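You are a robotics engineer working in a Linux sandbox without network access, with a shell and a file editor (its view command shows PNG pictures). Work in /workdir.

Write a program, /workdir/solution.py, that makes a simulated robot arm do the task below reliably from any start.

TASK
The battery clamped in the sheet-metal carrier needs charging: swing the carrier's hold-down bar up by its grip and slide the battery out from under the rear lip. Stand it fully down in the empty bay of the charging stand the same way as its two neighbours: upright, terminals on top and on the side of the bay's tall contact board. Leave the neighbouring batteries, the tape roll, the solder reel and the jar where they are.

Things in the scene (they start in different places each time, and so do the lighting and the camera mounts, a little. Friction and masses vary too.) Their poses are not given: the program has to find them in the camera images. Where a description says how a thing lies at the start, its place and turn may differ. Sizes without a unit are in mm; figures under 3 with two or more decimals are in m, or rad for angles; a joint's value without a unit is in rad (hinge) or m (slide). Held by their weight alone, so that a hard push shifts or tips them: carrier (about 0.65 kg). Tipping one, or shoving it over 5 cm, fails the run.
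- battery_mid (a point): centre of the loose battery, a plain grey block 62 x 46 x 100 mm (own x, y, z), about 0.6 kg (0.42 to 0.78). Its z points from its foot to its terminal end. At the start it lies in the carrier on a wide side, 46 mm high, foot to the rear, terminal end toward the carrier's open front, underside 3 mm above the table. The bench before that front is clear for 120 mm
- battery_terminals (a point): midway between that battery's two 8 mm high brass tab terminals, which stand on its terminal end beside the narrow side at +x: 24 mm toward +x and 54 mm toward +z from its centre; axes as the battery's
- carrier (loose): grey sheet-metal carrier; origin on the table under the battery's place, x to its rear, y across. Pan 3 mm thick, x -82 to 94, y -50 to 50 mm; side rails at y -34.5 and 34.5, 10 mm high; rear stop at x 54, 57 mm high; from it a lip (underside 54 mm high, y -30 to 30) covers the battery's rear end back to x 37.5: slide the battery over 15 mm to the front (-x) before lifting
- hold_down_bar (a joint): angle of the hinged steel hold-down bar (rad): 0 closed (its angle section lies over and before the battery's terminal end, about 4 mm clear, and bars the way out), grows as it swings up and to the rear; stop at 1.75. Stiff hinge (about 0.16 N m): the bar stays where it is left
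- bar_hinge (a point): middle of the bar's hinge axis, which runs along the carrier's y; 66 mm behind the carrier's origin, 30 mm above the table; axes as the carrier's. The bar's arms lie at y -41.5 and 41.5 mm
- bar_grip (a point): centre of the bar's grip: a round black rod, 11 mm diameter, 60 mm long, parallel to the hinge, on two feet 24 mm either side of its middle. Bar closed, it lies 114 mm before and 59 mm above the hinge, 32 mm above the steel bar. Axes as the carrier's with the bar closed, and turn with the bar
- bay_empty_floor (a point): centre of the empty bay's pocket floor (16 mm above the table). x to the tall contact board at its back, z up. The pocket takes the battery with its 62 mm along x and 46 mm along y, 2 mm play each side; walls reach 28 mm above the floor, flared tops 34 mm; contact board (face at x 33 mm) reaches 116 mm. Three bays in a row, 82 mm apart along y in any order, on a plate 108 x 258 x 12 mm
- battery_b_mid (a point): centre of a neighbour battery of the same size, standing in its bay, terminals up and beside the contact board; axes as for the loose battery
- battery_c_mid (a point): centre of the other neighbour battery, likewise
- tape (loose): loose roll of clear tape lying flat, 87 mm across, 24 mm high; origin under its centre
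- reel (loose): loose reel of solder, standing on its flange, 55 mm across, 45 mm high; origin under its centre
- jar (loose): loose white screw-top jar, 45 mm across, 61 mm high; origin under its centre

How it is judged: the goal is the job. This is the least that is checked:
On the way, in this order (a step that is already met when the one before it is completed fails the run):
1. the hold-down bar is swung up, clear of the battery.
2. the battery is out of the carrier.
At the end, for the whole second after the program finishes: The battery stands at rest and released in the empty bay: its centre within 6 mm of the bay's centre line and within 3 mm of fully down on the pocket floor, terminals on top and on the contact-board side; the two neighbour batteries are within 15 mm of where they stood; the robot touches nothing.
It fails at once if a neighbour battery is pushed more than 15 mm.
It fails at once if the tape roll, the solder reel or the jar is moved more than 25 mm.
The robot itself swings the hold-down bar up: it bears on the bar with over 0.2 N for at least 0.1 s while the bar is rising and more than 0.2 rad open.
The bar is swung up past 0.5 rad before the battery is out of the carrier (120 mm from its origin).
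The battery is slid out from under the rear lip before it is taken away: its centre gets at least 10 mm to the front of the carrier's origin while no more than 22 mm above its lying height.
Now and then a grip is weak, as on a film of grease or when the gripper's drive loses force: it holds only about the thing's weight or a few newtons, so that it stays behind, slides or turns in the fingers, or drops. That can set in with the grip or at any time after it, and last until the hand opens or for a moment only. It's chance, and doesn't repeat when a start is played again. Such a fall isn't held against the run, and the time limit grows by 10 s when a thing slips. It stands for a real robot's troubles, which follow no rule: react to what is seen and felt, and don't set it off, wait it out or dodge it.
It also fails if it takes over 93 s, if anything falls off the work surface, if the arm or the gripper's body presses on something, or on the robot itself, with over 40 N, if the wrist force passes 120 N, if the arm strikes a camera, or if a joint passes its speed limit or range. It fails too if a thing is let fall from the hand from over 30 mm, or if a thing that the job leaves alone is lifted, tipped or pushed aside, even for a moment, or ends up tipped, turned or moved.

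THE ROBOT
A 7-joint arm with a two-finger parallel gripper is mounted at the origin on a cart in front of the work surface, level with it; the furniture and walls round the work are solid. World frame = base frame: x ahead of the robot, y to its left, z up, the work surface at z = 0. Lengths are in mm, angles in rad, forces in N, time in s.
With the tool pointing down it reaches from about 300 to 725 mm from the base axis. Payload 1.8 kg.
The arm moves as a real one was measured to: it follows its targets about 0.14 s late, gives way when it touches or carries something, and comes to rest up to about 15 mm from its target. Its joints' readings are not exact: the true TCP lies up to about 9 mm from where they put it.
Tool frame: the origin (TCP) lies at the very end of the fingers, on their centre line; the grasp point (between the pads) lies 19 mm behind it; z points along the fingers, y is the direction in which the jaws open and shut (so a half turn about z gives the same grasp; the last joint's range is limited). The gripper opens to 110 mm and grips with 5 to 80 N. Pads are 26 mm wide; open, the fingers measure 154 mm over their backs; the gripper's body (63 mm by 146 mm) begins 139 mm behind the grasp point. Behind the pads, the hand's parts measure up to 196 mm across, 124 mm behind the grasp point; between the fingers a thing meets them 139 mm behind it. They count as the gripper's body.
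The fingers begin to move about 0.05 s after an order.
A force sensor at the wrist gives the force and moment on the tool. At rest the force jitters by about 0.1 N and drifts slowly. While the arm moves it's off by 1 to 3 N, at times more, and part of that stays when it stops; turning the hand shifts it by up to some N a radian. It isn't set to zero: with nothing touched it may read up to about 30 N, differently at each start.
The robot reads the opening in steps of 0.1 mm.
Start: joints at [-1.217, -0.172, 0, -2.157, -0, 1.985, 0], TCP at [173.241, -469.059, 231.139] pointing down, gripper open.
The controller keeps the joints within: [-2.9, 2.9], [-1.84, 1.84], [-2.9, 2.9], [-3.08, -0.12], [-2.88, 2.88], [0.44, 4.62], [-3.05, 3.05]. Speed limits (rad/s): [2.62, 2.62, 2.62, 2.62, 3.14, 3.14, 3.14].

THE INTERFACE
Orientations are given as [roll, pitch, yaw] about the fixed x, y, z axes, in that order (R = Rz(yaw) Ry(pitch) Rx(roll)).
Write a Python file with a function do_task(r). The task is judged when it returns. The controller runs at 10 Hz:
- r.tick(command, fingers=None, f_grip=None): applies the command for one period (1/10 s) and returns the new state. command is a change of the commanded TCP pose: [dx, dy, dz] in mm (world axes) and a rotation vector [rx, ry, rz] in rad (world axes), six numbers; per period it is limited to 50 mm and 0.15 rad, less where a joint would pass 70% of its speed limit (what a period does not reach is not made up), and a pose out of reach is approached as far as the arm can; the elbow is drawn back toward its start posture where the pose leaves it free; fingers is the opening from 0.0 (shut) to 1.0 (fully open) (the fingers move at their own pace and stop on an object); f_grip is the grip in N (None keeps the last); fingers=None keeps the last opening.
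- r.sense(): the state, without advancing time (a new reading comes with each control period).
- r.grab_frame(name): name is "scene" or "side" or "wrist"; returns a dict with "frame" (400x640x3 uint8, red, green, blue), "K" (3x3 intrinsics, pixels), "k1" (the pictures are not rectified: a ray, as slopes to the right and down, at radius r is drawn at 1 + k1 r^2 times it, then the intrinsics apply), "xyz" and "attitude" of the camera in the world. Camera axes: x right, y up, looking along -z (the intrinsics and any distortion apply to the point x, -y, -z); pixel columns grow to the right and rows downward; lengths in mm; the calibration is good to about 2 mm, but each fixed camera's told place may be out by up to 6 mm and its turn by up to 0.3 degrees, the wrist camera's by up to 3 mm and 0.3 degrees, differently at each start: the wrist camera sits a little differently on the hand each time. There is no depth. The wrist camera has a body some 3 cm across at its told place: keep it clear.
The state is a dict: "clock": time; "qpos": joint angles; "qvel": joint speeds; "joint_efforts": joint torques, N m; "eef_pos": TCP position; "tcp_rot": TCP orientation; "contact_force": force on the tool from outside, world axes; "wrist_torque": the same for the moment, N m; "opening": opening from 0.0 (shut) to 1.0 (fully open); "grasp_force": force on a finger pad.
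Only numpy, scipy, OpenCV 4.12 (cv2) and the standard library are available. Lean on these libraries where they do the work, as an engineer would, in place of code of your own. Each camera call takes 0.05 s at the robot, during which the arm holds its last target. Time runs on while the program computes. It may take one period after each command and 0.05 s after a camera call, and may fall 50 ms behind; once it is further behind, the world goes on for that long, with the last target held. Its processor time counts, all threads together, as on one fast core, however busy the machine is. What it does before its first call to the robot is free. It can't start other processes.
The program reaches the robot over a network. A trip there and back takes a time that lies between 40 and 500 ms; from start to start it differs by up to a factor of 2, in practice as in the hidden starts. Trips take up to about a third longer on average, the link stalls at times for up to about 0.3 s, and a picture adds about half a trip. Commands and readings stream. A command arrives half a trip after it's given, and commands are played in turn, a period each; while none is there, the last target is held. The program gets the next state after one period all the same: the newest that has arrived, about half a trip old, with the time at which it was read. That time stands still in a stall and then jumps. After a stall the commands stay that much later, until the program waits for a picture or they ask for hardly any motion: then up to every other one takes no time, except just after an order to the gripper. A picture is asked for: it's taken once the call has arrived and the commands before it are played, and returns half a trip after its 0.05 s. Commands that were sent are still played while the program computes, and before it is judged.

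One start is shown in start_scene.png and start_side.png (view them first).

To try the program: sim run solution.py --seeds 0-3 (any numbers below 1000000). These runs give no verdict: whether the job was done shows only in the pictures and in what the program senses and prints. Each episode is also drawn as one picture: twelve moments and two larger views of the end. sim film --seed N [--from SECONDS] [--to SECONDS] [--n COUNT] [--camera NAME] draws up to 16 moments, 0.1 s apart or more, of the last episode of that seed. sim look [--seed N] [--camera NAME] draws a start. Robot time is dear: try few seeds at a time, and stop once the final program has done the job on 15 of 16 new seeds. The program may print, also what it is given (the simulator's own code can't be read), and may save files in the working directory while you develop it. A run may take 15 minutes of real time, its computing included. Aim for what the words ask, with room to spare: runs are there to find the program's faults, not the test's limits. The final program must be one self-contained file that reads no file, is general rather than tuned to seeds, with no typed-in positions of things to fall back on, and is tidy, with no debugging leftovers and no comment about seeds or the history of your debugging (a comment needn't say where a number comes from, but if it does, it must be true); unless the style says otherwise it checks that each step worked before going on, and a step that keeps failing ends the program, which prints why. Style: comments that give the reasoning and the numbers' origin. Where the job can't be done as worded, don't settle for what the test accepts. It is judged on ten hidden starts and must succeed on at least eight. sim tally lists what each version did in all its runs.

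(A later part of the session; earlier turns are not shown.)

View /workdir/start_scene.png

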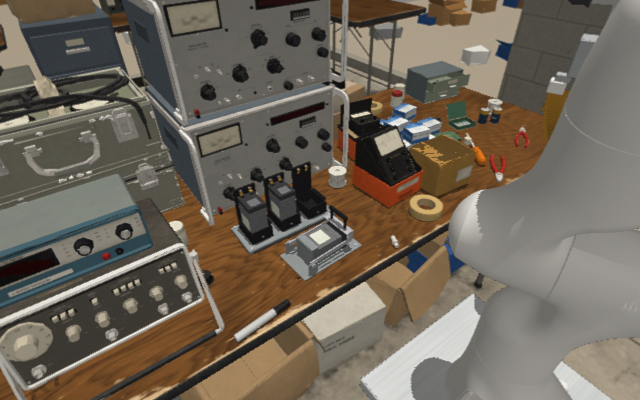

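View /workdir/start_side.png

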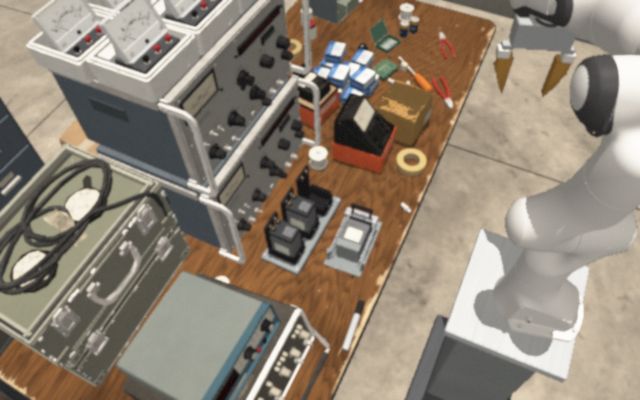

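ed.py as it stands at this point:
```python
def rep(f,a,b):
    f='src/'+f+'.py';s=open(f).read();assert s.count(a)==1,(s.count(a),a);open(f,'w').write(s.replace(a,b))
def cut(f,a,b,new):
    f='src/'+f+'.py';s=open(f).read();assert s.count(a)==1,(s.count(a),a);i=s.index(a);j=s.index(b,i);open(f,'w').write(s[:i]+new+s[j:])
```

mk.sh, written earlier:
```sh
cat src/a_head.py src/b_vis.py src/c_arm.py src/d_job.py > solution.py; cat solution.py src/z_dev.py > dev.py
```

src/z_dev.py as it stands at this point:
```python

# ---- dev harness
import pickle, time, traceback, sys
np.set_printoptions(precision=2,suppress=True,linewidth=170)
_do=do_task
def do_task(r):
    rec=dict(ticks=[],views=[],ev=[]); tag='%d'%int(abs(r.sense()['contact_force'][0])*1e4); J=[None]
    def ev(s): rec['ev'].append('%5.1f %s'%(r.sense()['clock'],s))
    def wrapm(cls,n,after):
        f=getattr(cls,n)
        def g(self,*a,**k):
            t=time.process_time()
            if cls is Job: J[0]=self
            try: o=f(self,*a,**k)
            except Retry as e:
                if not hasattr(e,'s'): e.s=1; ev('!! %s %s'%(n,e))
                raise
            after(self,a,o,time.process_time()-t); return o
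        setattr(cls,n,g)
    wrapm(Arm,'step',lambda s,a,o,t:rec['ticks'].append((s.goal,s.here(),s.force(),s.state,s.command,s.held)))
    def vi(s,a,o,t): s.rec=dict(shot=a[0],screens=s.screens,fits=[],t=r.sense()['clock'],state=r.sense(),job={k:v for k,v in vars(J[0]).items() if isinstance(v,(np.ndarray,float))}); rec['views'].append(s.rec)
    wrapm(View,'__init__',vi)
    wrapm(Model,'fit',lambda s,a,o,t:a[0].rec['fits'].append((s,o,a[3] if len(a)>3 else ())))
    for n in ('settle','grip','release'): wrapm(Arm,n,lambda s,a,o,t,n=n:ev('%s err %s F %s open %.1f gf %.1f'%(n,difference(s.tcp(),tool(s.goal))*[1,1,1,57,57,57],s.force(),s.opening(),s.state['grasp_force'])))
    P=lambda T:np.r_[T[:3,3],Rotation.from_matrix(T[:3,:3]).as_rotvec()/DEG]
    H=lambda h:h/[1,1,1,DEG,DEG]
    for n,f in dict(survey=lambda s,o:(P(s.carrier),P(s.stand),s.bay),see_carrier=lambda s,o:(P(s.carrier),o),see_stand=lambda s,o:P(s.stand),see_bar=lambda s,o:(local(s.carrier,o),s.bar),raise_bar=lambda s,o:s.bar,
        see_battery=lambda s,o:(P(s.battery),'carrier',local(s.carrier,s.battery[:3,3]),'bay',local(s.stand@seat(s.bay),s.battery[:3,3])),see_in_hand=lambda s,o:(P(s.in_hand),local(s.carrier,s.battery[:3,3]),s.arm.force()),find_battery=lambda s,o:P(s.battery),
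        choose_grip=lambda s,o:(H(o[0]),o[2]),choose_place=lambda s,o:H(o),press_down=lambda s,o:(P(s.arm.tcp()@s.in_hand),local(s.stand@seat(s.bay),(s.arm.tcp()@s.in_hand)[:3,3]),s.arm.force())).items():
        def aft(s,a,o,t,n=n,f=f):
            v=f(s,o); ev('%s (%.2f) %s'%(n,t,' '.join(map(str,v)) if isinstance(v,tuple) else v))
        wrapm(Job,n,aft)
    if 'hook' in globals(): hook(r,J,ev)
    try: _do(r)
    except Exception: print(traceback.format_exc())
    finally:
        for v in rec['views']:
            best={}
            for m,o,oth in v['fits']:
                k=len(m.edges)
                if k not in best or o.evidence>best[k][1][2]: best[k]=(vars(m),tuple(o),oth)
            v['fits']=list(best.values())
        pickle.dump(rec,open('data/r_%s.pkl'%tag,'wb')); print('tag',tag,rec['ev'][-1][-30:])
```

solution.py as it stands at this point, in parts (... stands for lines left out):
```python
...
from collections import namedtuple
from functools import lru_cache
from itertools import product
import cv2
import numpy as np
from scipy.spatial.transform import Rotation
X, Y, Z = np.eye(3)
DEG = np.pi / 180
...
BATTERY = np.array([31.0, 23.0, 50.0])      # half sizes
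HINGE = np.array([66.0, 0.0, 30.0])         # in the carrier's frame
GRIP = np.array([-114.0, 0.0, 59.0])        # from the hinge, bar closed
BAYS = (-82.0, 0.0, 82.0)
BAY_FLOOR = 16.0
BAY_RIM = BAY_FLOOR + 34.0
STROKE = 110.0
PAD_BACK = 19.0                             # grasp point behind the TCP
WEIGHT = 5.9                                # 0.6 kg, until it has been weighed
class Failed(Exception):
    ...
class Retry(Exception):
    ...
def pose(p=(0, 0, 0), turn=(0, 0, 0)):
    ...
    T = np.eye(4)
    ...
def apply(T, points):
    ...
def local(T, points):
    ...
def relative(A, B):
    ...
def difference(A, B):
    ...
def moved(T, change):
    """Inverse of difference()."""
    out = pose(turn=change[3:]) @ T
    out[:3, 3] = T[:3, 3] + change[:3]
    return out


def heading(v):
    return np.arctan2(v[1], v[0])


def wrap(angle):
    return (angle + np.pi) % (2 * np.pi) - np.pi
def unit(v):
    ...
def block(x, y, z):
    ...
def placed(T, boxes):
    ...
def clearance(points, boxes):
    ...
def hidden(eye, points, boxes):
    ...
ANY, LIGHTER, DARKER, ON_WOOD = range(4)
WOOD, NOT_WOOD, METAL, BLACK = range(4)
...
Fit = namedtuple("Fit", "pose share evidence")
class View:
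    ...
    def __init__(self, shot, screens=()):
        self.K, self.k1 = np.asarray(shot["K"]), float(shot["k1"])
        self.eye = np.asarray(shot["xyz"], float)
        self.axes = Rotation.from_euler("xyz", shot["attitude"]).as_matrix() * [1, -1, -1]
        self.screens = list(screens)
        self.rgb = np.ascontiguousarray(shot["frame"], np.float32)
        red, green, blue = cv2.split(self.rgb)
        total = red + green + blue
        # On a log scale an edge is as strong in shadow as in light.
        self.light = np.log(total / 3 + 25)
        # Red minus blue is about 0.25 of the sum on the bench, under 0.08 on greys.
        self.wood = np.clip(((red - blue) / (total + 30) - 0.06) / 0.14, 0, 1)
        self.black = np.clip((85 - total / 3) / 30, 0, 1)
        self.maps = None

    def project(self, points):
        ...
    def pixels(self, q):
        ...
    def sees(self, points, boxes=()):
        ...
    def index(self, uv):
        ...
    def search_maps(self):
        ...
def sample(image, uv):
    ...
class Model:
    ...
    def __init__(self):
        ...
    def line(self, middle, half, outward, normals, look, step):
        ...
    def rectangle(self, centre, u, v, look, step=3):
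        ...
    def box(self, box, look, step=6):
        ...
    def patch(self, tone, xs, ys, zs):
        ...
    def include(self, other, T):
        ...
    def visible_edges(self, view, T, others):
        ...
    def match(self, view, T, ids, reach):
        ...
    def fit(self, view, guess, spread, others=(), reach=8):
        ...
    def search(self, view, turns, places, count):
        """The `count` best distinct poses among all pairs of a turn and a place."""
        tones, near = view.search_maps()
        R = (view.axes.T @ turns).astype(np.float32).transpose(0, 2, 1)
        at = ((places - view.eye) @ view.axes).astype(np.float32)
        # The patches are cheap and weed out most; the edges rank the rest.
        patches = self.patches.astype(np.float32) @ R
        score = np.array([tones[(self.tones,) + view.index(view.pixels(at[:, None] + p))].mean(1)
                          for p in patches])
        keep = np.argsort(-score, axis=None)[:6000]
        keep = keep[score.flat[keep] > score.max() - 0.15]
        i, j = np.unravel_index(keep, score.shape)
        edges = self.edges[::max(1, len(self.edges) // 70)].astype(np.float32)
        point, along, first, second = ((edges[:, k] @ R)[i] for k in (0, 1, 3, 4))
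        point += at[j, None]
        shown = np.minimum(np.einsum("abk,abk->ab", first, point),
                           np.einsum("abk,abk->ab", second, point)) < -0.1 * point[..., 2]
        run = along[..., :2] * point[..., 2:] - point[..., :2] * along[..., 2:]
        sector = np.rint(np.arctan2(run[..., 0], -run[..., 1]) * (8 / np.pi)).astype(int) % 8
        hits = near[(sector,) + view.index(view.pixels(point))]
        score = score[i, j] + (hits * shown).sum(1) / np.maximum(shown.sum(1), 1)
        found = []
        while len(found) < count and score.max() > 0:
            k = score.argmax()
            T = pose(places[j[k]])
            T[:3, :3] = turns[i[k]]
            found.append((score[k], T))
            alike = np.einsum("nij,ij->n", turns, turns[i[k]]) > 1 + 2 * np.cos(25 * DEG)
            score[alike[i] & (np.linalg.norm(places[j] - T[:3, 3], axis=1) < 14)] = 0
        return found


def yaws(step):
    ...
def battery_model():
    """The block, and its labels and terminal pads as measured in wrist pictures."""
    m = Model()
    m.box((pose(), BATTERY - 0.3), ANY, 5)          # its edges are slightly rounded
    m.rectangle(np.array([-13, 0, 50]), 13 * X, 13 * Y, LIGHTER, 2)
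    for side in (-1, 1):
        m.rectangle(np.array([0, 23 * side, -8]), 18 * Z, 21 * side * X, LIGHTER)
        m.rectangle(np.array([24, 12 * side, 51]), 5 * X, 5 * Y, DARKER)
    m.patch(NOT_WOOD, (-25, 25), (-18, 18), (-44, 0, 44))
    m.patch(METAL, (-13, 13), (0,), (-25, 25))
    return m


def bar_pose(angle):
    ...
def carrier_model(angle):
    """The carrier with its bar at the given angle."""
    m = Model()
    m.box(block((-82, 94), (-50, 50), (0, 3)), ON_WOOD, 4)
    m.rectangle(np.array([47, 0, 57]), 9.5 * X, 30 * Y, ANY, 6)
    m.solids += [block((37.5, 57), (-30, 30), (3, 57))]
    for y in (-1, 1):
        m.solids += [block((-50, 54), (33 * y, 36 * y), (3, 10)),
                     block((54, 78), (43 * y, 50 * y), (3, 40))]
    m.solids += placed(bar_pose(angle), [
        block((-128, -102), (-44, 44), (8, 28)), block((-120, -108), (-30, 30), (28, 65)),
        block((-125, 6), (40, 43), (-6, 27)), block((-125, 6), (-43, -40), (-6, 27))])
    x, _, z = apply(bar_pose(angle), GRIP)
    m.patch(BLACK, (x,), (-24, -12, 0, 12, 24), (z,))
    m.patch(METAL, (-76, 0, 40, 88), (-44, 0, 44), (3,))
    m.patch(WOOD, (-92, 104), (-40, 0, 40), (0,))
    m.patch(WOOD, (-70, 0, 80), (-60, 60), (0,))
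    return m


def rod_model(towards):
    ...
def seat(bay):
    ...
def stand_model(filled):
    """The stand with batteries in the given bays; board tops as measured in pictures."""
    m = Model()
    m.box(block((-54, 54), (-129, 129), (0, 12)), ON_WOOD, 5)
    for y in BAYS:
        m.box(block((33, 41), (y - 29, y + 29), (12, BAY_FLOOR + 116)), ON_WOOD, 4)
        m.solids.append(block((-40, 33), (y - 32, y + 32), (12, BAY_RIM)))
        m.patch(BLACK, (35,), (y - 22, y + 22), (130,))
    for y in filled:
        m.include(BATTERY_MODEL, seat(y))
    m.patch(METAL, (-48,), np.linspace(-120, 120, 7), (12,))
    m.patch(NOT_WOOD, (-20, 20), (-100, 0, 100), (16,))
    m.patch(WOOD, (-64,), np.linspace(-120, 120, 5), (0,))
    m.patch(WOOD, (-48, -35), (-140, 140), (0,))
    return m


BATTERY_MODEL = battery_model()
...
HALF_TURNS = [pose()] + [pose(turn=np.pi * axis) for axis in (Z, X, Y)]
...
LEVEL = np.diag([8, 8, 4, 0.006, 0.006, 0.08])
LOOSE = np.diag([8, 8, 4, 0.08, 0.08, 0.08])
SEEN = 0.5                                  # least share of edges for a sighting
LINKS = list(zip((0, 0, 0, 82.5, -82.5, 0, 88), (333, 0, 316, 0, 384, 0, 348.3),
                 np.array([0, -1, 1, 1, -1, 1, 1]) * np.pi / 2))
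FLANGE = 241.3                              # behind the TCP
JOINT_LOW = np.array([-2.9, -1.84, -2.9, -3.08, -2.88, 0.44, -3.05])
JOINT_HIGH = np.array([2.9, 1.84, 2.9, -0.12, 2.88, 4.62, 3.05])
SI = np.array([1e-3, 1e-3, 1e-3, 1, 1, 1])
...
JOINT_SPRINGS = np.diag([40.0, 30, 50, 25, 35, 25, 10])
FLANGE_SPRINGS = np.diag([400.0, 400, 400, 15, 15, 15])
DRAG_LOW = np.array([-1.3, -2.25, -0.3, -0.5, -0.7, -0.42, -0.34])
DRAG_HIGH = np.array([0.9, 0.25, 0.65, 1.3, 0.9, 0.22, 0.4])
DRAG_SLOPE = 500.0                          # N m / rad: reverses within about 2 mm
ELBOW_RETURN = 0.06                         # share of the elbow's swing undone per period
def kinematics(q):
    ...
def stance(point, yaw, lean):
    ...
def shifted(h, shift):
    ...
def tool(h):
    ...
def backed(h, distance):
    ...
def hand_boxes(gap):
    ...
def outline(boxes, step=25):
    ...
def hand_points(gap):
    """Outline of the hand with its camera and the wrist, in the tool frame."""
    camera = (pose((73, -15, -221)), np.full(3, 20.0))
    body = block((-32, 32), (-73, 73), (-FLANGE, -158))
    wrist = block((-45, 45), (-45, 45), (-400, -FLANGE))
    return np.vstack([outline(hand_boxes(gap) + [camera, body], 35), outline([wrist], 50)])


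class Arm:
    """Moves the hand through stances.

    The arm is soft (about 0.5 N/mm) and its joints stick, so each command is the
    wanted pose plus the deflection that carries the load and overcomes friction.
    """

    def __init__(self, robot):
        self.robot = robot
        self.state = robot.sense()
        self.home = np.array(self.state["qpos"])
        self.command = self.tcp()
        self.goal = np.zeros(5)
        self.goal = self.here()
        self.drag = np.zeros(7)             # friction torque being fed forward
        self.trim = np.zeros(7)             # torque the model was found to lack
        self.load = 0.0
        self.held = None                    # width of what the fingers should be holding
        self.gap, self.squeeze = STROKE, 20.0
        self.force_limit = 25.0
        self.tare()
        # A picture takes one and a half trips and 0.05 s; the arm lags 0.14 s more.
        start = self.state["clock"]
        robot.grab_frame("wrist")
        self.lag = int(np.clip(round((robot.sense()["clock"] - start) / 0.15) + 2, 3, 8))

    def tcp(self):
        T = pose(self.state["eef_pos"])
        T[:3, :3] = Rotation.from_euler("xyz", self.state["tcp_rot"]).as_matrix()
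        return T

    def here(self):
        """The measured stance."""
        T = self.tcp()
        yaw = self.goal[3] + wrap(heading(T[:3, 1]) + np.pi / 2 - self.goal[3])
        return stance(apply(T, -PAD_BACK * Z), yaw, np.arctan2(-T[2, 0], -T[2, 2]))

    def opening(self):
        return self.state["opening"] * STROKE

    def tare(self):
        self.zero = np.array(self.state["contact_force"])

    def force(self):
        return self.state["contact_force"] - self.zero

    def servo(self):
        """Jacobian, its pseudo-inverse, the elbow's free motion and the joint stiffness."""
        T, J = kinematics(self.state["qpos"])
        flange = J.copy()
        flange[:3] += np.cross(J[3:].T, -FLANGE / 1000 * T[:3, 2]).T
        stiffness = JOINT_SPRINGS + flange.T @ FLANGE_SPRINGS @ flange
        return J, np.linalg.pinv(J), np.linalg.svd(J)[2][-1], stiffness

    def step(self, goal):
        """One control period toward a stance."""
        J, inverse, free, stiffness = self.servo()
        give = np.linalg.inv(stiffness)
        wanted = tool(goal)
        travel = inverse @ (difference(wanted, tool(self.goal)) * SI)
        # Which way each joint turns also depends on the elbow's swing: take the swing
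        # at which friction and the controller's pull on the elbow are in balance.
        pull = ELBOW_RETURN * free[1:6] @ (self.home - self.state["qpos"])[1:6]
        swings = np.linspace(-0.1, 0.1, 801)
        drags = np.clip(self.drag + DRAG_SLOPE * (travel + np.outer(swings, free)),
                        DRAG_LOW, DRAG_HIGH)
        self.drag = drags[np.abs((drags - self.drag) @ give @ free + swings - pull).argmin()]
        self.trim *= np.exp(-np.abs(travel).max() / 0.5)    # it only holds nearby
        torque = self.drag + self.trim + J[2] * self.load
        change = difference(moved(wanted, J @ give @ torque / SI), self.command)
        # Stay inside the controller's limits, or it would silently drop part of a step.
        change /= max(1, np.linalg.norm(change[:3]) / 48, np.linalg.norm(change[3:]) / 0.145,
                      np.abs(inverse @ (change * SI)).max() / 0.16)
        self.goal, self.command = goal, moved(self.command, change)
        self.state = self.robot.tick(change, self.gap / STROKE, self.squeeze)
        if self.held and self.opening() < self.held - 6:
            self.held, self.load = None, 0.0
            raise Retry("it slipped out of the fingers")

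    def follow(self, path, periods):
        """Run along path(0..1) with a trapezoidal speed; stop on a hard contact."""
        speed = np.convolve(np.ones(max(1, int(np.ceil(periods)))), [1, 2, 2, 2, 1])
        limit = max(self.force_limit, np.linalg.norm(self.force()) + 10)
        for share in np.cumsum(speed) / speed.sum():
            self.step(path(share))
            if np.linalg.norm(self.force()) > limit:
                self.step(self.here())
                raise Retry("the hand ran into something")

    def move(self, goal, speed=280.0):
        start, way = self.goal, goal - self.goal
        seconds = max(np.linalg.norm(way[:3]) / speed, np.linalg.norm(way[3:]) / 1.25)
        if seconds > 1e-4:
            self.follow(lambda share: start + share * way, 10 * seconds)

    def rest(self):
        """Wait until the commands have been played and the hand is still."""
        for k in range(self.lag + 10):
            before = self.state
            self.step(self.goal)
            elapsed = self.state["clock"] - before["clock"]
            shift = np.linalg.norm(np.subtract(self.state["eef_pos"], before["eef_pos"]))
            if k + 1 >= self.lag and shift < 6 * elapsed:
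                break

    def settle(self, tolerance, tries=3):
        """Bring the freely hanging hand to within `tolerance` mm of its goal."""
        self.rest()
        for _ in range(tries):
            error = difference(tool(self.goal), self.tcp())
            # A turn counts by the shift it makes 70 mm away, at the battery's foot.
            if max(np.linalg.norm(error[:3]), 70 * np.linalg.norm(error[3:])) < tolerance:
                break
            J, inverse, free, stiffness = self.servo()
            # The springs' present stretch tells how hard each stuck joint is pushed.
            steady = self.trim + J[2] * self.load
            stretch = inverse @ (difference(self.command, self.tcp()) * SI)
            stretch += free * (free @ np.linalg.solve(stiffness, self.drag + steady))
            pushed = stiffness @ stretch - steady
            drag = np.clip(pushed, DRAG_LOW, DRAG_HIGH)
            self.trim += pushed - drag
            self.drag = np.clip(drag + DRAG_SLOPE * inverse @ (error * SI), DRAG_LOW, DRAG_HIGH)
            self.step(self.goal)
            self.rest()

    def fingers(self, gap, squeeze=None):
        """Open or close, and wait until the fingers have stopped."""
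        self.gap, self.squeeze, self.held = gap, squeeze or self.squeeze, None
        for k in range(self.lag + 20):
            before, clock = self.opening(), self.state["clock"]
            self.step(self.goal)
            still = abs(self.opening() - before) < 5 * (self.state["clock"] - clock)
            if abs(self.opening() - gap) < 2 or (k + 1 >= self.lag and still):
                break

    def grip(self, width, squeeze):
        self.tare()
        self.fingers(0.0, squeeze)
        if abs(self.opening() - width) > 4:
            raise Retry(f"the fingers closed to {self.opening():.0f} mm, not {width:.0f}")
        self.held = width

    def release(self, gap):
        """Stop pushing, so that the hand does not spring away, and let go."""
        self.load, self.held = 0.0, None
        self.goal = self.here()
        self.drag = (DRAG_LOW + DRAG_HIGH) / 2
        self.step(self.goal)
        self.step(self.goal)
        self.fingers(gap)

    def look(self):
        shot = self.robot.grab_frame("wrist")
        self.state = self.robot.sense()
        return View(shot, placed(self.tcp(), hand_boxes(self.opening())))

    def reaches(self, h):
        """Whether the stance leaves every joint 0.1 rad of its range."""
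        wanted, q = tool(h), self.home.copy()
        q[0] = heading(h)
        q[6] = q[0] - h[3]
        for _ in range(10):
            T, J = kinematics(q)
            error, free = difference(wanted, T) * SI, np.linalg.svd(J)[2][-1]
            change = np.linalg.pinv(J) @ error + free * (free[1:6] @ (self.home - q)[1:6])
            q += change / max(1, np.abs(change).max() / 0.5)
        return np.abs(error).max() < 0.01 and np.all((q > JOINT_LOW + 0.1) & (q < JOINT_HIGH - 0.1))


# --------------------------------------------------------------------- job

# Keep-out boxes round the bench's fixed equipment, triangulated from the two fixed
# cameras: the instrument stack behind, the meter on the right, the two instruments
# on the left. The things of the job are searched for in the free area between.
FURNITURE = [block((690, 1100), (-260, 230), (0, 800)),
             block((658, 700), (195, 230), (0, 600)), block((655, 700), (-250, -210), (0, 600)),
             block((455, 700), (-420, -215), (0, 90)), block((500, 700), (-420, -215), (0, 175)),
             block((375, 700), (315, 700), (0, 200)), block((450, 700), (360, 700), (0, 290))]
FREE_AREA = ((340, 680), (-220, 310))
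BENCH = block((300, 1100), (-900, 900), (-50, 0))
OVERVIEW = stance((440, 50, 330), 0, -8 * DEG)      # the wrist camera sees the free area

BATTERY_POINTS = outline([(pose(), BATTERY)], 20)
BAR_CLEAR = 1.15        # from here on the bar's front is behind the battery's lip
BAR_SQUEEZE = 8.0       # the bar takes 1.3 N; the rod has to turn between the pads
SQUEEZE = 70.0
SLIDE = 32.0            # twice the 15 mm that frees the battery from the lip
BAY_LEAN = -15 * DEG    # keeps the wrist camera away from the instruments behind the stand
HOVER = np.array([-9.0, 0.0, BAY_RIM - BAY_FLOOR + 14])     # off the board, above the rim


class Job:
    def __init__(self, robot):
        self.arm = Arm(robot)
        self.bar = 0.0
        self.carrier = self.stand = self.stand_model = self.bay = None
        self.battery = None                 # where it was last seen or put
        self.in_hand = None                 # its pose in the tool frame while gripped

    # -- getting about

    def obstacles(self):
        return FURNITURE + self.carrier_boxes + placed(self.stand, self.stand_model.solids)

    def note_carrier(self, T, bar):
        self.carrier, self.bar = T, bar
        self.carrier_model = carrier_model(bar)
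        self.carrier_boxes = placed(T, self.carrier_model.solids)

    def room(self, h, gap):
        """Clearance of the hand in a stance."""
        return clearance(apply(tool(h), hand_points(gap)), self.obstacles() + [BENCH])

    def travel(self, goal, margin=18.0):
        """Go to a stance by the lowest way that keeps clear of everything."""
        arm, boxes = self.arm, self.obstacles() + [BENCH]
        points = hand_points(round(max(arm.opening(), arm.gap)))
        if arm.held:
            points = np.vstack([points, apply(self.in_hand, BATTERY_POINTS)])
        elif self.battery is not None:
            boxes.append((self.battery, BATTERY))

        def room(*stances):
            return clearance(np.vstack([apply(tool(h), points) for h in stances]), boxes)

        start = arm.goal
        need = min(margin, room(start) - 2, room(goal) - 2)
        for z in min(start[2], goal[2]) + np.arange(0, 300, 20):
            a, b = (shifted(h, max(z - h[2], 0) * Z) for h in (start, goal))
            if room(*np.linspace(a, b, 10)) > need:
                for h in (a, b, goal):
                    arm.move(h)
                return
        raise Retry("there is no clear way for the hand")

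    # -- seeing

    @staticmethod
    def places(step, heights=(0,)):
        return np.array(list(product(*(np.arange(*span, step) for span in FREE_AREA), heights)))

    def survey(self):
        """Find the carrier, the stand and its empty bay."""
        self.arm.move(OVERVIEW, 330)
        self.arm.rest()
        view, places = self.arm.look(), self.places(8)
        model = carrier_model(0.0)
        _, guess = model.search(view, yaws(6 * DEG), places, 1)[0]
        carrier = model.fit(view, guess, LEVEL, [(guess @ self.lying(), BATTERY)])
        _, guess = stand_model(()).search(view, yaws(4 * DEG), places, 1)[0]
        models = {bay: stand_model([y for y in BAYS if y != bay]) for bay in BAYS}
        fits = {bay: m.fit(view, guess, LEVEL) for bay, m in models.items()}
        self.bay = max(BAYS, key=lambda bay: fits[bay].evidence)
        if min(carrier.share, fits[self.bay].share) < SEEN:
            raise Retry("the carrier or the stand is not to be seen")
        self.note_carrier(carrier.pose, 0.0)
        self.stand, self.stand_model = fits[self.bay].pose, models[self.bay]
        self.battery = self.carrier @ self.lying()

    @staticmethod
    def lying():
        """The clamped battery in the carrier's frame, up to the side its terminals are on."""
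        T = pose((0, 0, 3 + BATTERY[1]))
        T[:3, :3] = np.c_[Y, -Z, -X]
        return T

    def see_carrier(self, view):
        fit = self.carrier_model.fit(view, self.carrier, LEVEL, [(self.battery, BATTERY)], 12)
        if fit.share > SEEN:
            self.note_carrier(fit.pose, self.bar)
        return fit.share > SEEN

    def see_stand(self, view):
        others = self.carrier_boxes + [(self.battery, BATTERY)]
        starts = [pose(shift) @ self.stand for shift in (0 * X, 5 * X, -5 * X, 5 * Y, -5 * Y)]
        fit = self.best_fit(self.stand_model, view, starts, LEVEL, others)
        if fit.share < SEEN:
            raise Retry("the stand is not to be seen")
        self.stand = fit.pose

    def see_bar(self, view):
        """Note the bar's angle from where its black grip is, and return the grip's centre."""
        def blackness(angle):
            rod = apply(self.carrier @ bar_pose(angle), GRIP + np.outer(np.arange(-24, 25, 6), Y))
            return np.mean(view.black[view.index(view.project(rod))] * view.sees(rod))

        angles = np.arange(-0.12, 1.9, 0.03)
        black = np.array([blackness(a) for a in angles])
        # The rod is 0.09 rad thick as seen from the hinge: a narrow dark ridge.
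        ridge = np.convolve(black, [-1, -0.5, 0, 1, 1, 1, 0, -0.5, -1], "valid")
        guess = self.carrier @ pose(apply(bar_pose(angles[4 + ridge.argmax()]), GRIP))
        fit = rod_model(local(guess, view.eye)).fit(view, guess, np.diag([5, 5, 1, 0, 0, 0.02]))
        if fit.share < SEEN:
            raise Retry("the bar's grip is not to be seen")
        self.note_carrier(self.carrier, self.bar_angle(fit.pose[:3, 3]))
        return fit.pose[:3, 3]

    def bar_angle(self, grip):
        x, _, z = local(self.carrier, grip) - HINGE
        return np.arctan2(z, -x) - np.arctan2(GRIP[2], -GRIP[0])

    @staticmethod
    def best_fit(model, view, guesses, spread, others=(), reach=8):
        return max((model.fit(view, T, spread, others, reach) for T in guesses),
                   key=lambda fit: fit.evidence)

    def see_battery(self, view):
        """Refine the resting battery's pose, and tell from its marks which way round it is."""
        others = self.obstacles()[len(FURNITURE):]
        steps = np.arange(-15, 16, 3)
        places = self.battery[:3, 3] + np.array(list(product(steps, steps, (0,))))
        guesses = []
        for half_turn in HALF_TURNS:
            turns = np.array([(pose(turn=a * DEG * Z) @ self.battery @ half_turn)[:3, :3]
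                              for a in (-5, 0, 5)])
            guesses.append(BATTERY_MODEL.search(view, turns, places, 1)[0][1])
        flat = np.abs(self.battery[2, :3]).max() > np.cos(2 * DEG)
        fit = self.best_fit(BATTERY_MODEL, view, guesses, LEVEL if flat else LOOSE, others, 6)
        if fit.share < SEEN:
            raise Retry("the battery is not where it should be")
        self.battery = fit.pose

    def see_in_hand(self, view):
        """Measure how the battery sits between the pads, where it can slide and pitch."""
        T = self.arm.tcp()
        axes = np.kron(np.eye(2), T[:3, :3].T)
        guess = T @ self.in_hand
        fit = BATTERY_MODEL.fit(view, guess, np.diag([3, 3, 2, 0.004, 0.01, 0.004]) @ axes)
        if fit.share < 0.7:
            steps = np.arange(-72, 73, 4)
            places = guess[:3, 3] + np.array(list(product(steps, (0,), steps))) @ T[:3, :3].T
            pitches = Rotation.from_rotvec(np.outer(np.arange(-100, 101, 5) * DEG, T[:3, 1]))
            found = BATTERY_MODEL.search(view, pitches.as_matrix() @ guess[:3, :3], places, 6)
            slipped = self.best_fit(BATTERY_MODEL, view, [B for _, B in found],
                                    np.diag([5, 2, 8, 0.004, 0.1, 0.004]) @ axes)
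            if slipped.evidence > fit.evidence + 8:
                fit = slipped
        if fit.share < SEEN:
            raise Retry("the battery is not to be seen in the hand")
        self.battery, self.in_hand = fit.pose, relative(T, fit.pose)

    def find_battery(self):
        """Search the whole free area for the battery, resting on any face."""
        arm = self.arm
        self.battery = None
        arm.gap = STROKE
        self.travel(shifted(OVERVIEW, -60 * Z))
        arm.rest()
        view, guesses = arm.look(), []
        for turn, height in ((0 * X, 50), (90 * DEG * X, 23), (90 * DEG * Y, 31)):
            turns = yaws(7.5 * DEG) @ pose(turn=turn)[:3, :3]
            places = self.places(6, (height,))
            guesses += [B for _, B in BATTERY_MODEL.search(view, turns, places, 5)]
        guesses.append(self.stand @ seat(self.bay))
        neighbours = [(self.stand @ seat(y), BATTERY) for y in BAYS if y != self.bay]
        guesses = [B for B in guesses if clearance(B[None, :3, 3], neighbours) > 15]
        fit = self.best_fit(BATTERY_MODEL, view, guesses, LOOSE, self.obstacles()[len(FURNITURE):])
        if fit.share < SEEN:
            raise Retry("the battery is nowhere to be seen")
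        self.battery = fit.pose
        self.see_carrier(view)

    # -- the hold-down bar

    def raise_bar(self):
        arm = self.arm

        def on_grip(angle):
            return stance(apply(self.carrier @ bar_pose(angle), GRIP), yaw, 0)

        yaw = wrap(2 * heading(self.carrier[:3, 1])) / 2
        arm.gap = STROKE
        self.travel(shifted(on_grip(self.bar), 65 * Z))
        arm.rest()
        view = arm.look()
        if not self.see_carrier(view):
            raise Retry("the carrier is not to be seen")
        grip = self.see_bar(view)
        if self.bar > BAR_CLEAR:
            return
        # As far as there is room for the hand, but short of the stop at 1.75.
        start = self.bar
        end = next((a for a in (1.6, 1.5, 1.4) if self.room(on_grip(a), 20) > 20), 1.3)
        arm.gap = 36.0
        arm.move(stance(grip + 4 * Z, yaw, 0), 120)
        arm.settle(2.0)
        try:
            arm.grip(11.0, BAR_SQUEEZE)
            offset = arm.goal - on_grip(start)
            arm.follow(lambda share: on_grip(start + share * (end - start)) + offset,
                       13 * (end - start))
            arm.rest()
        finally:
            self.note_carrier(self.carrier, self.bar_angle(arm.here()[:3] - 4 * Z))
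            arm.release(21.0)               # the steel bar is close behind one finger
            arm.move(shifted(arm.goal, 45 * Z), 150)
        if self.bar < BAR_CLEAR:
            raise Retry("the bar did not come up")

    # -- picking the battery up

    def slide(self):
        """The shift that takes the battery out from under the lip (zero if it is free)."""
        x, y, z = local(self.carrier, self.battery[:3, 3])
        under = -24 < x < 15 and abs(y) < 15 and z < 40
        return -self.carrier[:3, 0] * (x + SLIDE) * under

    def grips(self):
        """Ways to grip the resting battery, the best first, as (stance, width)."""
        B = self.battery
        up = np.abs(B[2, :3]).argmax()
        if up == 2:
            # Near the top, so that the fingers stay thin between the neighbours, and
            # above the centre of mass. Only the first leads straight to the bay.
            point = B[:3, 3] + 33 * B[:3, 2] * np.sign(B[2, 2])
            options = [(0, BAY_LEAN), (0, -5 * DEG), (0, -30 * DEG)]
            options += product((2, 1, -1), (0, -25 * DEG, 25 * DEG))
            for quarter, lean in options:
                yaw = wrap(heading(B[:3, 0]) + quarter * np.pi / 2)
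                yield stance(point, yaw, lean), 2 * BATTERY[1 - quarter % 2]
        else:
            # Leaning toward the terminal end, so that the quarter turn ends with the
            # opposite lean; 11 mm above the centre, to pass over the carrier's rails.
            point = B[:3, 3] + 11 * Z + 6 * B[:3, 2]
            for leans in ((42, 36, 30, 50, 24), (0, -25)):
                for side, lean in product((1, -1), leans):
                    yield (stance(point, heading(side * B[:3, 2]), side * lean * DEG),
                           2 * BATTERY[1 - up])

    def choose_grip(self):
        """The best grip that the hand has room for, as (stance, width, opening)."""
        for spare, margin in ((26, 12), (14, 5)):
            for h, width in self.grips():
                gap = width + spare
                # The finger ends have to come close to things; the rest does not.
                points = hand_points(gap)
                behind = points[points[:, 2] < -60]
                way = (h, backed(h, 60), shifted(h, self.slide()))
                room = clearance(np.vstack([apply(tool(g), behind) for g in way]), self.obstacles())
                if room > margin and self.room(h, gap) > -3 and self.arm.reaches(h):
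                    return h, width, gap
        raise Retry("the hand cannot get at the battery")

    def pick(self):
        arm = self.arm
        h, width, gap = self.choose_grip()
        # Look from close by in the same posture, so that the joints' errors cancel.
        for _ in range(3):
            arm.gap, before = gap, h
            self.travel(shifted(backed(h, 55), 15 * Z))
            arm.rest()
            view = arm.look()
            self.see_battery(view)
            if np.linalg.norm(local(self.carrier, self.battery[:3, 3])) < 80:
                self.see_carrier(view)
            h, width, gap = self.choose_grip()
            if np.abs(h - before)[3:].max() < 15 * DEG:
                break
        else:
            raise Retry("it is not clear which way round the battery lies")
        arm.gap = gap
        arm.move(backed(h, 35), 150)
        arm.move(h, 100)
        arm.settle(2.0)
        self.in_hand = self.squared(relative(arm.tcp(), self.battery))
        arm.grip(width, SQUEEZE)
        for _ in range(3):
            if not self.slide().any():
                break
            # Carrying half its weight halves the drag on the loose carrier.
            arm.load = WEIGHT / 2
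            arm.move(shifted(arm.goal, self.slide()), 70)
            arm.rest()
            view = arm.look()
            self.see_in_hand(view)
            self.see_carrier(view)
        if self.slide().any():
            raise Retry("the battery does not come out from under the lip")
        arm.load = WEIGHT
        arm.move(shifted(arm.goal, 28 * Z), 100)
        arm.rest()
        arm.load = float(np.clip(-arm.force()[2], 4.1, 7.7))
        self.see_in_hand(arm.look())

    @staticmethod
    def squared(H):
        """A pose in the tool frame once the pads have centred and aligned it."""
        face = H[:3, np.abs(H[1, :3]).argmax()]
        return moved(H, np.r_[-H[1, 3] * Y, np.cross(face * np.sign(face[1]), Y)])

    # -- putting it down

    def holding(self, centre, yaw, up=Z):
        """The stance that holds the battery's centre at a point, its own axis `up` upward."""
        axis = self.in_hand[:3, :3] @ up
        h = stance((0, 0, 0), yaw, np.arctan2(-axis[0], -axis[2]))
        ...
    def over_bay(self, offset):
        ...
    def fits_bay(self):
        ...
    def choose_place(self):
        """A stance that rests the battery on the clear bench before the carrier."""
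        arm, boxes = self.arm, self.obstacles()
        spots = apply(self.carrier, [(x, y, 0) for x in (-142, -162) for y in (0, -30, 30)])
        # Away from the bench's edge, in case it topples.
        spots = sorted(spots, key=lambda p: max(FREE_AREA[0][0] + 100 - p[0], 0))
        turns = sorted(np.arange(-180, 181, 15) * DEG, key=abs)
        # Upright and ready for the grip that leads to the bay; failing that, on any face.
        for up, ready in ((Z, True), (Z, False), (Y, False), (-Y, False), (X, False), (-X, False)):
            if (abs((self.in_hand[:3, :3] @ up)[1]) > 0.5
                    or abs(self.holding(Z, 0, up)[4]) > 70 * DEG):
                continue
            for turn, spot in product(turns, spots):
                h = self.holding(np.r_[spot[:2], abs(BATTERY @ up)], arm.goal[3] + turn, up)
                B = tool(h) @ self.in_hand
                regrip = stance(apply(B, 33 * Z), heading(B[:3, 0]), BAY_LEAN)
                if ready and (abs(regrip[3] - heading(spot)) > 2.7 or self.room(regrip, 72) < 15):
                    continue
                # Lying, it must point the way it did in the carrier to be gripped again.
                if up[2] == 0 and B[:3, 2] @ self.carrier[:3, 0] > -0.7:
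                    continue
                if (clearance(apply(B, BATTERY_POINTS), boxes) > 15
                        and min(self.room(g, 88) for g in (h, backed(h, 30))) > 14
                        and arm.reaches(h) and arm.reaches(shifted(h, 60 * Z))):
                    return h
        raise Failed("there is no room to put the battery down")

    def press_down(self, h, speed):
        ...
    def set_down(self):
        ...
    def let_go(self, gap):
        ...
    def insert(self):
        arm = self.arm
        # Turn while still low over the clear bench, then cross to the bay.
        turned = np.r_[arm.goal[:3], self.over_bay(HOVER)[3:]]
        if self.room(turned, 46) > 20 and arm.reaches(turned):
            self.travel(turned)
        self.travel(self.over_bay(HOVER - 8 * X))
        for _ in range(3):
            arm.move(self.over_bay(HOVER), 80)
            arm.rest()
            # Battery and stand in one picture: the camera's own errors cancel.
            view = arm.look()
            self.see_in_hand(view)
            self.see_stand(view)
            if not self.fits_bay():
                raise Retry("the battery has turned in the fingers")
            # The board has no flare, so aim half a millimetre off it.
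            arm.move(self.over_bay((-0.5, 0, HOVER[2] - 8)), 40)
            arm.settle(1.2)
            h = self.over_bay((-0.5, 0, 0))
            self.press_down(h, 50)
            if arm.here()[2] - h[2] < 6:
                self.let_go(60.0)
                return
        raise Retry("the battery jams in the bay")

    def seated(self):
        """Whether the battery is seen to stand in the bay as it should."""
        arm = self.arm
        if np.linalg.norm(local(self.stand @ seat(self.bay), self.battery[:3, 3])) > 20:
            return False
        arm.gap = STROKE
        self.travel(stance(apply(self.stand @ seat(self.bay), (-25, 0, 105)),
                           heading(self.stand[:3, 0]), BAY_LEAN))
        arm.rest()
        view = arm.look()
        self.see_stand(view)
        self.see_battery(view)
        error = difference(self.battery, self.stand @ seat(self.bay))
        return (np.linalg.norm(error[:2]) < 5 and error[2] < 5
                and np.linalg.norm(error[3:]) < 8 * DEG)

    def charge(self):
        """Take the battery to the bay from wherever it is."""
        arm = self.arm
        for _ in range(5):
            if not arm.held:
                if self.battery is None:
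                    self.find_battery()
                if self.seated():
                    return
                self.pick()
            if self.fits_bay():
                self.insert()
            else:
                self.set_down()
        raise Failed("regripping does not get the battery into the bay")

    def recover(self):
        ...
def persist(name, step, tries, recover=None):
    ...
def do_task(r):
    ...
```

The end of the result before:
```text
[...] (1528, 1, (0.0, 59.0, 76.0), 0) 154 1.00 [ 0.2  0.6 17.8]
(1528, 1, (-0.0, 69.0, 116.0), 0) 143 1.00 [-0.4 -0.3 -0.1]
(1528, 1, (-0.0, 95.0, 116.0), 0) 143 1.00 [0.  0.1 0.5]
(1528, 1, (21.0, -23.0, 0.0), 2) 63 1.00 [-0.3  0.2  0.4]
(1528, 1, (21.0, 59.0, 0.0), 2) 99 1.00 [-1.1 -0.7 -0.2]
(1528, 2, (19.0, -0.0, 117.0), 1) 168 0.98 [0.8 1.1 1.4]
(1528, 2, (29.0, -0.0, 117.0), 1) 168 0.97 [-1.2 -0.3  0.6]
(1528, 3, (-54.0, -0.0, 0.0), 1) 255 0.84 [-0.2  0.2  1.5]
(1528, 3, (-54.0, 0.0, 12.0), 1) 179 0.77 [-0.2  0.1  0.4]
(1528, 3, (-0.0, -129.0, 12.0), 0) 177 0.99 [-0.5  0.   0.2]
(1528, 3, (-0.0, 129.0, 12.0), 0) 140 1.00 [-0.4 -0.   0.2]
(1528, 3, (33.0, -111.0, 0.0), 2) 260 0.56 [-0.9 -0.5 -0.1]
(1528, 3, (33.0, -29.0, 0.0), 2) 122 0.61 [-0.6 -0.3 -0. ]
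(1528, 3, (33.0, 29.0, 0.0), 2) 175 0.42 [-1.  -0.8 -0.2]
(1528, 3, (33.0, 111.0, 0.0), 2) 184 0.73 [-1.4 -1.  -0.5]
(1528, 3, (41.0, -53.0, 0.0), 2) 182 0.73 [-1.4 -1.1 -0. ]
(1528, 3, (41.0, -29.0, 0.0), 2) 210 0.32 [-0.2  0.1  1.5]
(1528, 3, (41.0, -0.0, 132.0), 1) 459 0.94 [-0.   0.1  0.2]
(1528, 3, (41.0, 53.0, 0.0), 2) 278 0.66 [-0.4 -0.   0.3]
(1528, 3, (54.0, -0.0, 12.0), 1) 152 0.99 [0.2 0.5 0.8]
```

```bash
cd /workdir; python3 - <<'E'
from ed import *
rep('b_vis','''        self.black = np.clip((85 - total / 3) / 30, 0, 1)
''','''        # Haze lifts the blacks, so judge them by the picture's darkest parts.
        darkest = np.percentile(total[::4, ::4], 1)
        self.black = np.clip((darkest + 210 - total) / 120, 0, 1)
''')
rep('b_vis','np.array([0, 23 * side, -8]), 18 * Z, 21 * side * X','np.array([0, 23 * side, -8.3]), 17.7 * Z, 20.3 * side * X')
rep('b_vis','[24, 12 * side, 51]','[23.4, 12 * side, 51]')
rep('b_vis','BATTERY - 0.3','BATTERY - 0.5')
rep('b_vis','(y - 29, y + 29), (12,','(y - 28.7, y + 28.7), (12,')
rep('a_head','def heading(v):','''def aligned(T, direction):
    """The pose turned so that its nearest axis lies exactly along a direction."""
    along = direction @ T[:3, :3]
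    k = np.abs(along).argmax()
    return moved(T, np.r_[0, 0, 0, np.cross(T[:3, k] * np.sign(along[k]), direction)])


def heading(v):''')
cut('d_job','        model = carrier_model(0.0)','        models = {bay','''        model = carrier_model(0.0)
        # The pan looks much the same end for end; the grip and the battery do not.
        guesses = [T @ turn for T in model.search(view, yaws(6 * DEG), places, 2)
                   for turn in (pose(), pose(12 * X, np.pi * Z))]
        model.include(rod_model(Z), pose(HINGE + GRIP))
        model.include(BATTERY_MODEL, self.lying())
        carrier = self.best_fit(model, view, guesses, LEVEL)
        guess, = stand_model(()).search(view, yaws(4 * DEG), places, 1)
''')
rep('b_vis','found.append((score[k], T))','found.append(T)')
rep('d_job','places, 1)[0][1])','places, 1)[0])')
rep('d_job','[B for _, B in found]','found')
rep('d_job','[B for _, B in BATTERY_MODEL.search(view, turns, places, 5)]','BATTERY_MODEL.search(view, turns, places, 5)')
rep('b_vis','block((-120, -108), (-30, 30), (28, 65))','block((-118, -110), (-28, 28), (28, 63))')
rep('d_job','stance((440, 50, 330)','stance((455, 50, 330)')
rep('d_job','''        fit = self.carrier_model.fit(view, self.carrier, LEVEL, [(self.battery, BATTERY)], 12)''','''        fit = self.carrier_model.fit(view, aligned(self.carrier, Z), LEVEL,
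                                     [(self.battery, BATTERY)], 12)''')
rep('d_job','''[pose(shift) @ self.stand for shift in (0 * X, 5 * X, -5 * X, 5 * Y, -5 * Y)]''','''[pose(shift) @ aligned(self.stand, Z)
                  for shift in (0 * X, 5 * X, -5 * X, 5 * Y, -5 * Y)]''')
cut('d_job','        def blackness(angle):','        if fit.share < SEEN:','''        def darkness(angle):
            rod = apply(self.carrier @ bar_pose(angle), GRIP + np.outer(np.arange(-24, 25, 6), Y))
            return -np.mean(view.light[view.index(view.project(rod))])

        def rod_at(angle):
            guess = self.carrier @ pose(apply(bar_pose(angle), GRIP))
            model = rod_model(local(guess, view.eye))
            return model.fit(view, guess, np.diag([5, 5, 1, 0, 0, 0.02]))

        # The rod is 0.09 rad thick as seen from the hinge: a narrow dark ridge.
        angles = np.arange(-0.12, 1.9, 0.03)
        ridge = np.convolve([darkness(a) for a in angles], [-2, -1, 0, 2, 2, 2, 0, -1, -2], "valid")
        fit = max(map(rod_at, [self.bar, *angles[4 + np.argsort(-ridge)[:6]]]),
                  key=lambda fit: fit.evidence)
''')
cut('d_job','        guesses = []\n        for half_turn','        fit = self.best_fit','''        flat = np.abs(self.battery[2, :3]).max() > np.cos(3 * DEG)
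        guess, guesses = aligned(self.battery, Z) if flat else self.battery, []
        for half_turn in HALF_TURNS:
            turns = np.array([(pose(turn=a * DEG * Z) @ guess @ half_turn)[:3, :3]
                              for a in (-5, 0, 5)])
            guesses += BATTERY_MODEL.search(view, turns, places, 1)
''')
rep('d_job','''        self.in_hand = self.squared(relative(arm.tcp(), self.battery))
''','''        # The pads will square it up and centre it.
        self.in_hand = aligned(relative(arm.tcp(), self.battery), Y)
        self.in_hand[1, 3] = 0
''')
cut('d_job','    @staticmethod\n    def squared','    # -- putting it down','')
rep('d_job','''                if ready and (abs(regrip[3] - heading(spot)) > 2.7 or self.room(regrip, 72) < 15):''','''                # The last joint, at about heading minus yaw, stops at 3.05 rad.
                if ready and (abs(heading(spot) - regrip[3]) > 2.7 or abs(regrip[3] - h[3]) > 3.3
                              or self.room(regrip, 72) < 15):''')
rep('d_job','''            self.travel(shifted(backed(h, 55), 15 * Z))
''','''            # From a little to one side, a standing battery shows its foot as well.
            aside = -60 * tool(h)[:3, 0] * [1, 1, 0] * (abs(self.battery[2, 2]) > 0.7)
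            self.travel(shifted(backed(h, 55), 15 * Z + aside))
''')
rep('d_job','arm.move(backed(h, 35), 150)','arm.move(backed(h, 45), 180)')
cut('d_job','            # The board has no flare','    def seated','''            if self.enter(aim):
                h = self.over_bay((*aim, 0))
                self.press_down(h, 60)
                if arm.here()[2] - h[2] < 7:
                    self.let_go(60.0)
                    return
            arm.move(shifted(arm.goal, (self.over_bay(HOVER)[2] - arm.goal[2]) * Z), 100)
        raise Retry("the battery jams in the bay")

    def enter(self, aim):
        """Get the battery's foot past the top of the pocket's walls, 28 mm above its floor."""
        arm = self.arm
        arm.move(self.over_bay((*aim, 40)), 40)
        arm.settle(1.2, 2)
        inside = self.over_bay((*aim, 19))
        arm.move(inside, 50)
        arm.rest()
        if arm.here()[2] - inside[2] > 4.5:
            # It rests on a wall with about 3 N. At the foot the arm gives some 5 mm/N,
            # so the target has to circle 10 mm wide to slide it off.
            def circle(share):
                angle = 4 * np.pi * share
                radius = 10 * min(1, 6 * share, 6 * (1 - share))
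                return shifted(inside, radius * (np.cos(angle) * Y + np.sin(angle) * X))

            arm.follow(circle, 20)
            arm.rest()
        return arm.here()[2] - inside[2] < 4.5

''')
rep('d_job','''        for _ in range(3):
            arm.move(self.over_bay(HOVER), 80)''','''        for aim in ((0, 0), (1.5, 0), (-1.5, 0)):
            arm.move(self.over_bay(HOVER), 80)''')
rep('c_arm','''        if abs(self.opening() - width) > 4:''','''        if not -5.5 < self.opening() - width < 3:       # the pads give by about 2.5 mm''')
rep('c_arm','self.held - 6:','self.held - 7:')
rep('c_arm','''    def release(self''','''    def weak(self):
        """Whether the pads press much less than they were told to."""
        return self.state["grasp_force"] < 0.6 * self.squeeze

    def release(self''')
cut('d_job','''        for _ in range(3):
            if not self.slide''','    # -- putting it down','''        gripped = self.in_hand
        for _ in range(2):
            if self.slide().any():
                # Carrying part of its weight lessens the drag on the loose carrier.
                arm.load = WEIGHT / 3
                arm.move(shifted(arm.goal, self.slide()), 70)
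                arm.rest()
                view = arm.look()
                self.see_in_hand(view)
                self.see_carrier(view)
        # Lifting while it is still under the lip would tip the carrier.
        if not (self.slide().any() or self.slipping(gripped)):
            resting = arm.goal
            arm.load = WEIGHT
            arm.move(shifted(resting, 28 * Z), 100)
            arm.rest()
            arm.load = float(np.clip(-arm.force()[2], 4.1, 7.7))
            self.see_in_hand(arm.look())
            if not self.slipping(gripped):
                return
            height = apply(self.battery, BATTERY_POINTS)[:, 2].min() - self.carrier[2, 3]
            self.press_down(shifted(arm.goal, -max(height - 3, 0) * Z), 100)
        print("The grip does not hold: gripping again.")
        self.let_go(gap)

    def slipping(self, gripped):
        """Whether the grip feels weak or the battery has moved from where it was gripped."""
        change = difference(self.in_hand, gripped)
        return (self.arm.weak() or np.linalg.norm(change[:3]) > 12
                or np.linalg.norm(change[3:]) > 10 * DEG)

''')
rep('d_job','''                self.pick()
            if self.fits_bay():''','''                self.pick()
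            elif self.fits_bay():''')
rep('d_job','''        for _ in range(5):
            if not arm.held''','''        for _ in range(12):
            if not arm.held''')
rep('d_job','''            self.travel(turned)
''','''            self.travel(turned)
            if arm.weak() and clearance(self.battery[None, :3, 3], self.obstacles()) > 55:
                print("The grip has gone weak: gripping again.")
                self.press_down(self.holding(np.r_[self.battery[:2, 3], BATTERY[2]], turned[3]), 100)
                self.let_go(72.0)
                return
''')
rep('z_dev',"print('tag',tag,rec['ev'][-1][-30:])","w=[round(t[3]['clock'],1) for t in rec['ticks'] if t[5] and t[3]['grasp_force']<(5 if t[5]<20 else 50)]; print('tag',tag,rec['ev'][-1][-30:],'weak',w[:1],w[-1:])")
E
sh mk.sh; sim run dev.py --seeds 1,5,6,7,8,9 | grep -v drawn
```

```text
seed 1: ran (22.29 s, 0.87 s of it while the program computed)
  peaks (forces smoothed over 0.04 s; joint_speed as a share of its limit): {'wrist_N': 7.63, 'joint_speed': 0.55}
  printed:
    Stopped: there is no room to put the battery down.
    tag 6670 54  54.9 ] [ 0.1  -0.23 -6.49] weak [] []
seed 5: ran (50.08 s, 1.23 s of it while the program computed)
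  peaks (forces smoothed over 0.04 s; joint_speed as a share of its limit): {'wrist_N': 12.34, 'joint_speed': 0.6}
  printed:
    moving the battery: there is no clear way for the hand
    Done: the battery stands in the bay.
    tag 10254 67.91] bay [ 0.86  1.28 -1.59] weak [] []
seed 6: ran (59.24 s, 2.13 s of it while the program computed)
  peaks (forces smoothed over 0.04 s; joint_speed as a share of its limit): {'wrist_N': 12.73, 'joint_speed': 0.59}
  printed:
    moving the battery: there is no clear way for the hand
    moving the battery: there is no clear way for the hand
    Done: the battery stands in the bay.
    tag 23669 67.55] bay [ 0.97  1.53 -1.81] weak [] []
seed 7: ran (44.61 s, 0.97 s of it while the program computed)
  peaks (forces smoothed over 0.04 s; joint_speed as a share of its limit): {'wrist_N': 6.34, 'joint_speed': 0.65}
  printed:
    Done: the battery stands in the bay.
    tag 12863 66.45] bay [ 1.61  0.72 -3.5 ] weak [] []
seed 8: ran (45.32 s, 3.12 s of it while the program computed)
  peaks (forces smoothed over 0.04 s; joint_speed as a share of its limit): {'wrist_N': 3.57, 'joint_speed': 0.54}
  printed:
    moving the battery: the battery is not where it should be
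    moving the battery: the hand cannot get at the battery
    moving the battery: the hand cannot get at the battery
    moving the battery: the hand cannot get at the battery
    moving the battery: the battery is not where it should be
    moving the battery: the hand cannot get at the battery
    Stopped: moving the battery failed 6 times.
    tag 1065 hand cannot get at the battery weak [] []
seed 9: ran (46.72 s, 1.15 s of it while the program computed)
  peaks (forces smoothed over 0.04 s; joint_speed as a share of its limit): {'wrist_N': 8.98, 'joint_speed': 0.63}
  printed:
    Done: the battery stands in the bay.
    tag 23772 68.11] bay [ 1.4   0.24 -0.25] weak [] []
6 run
```

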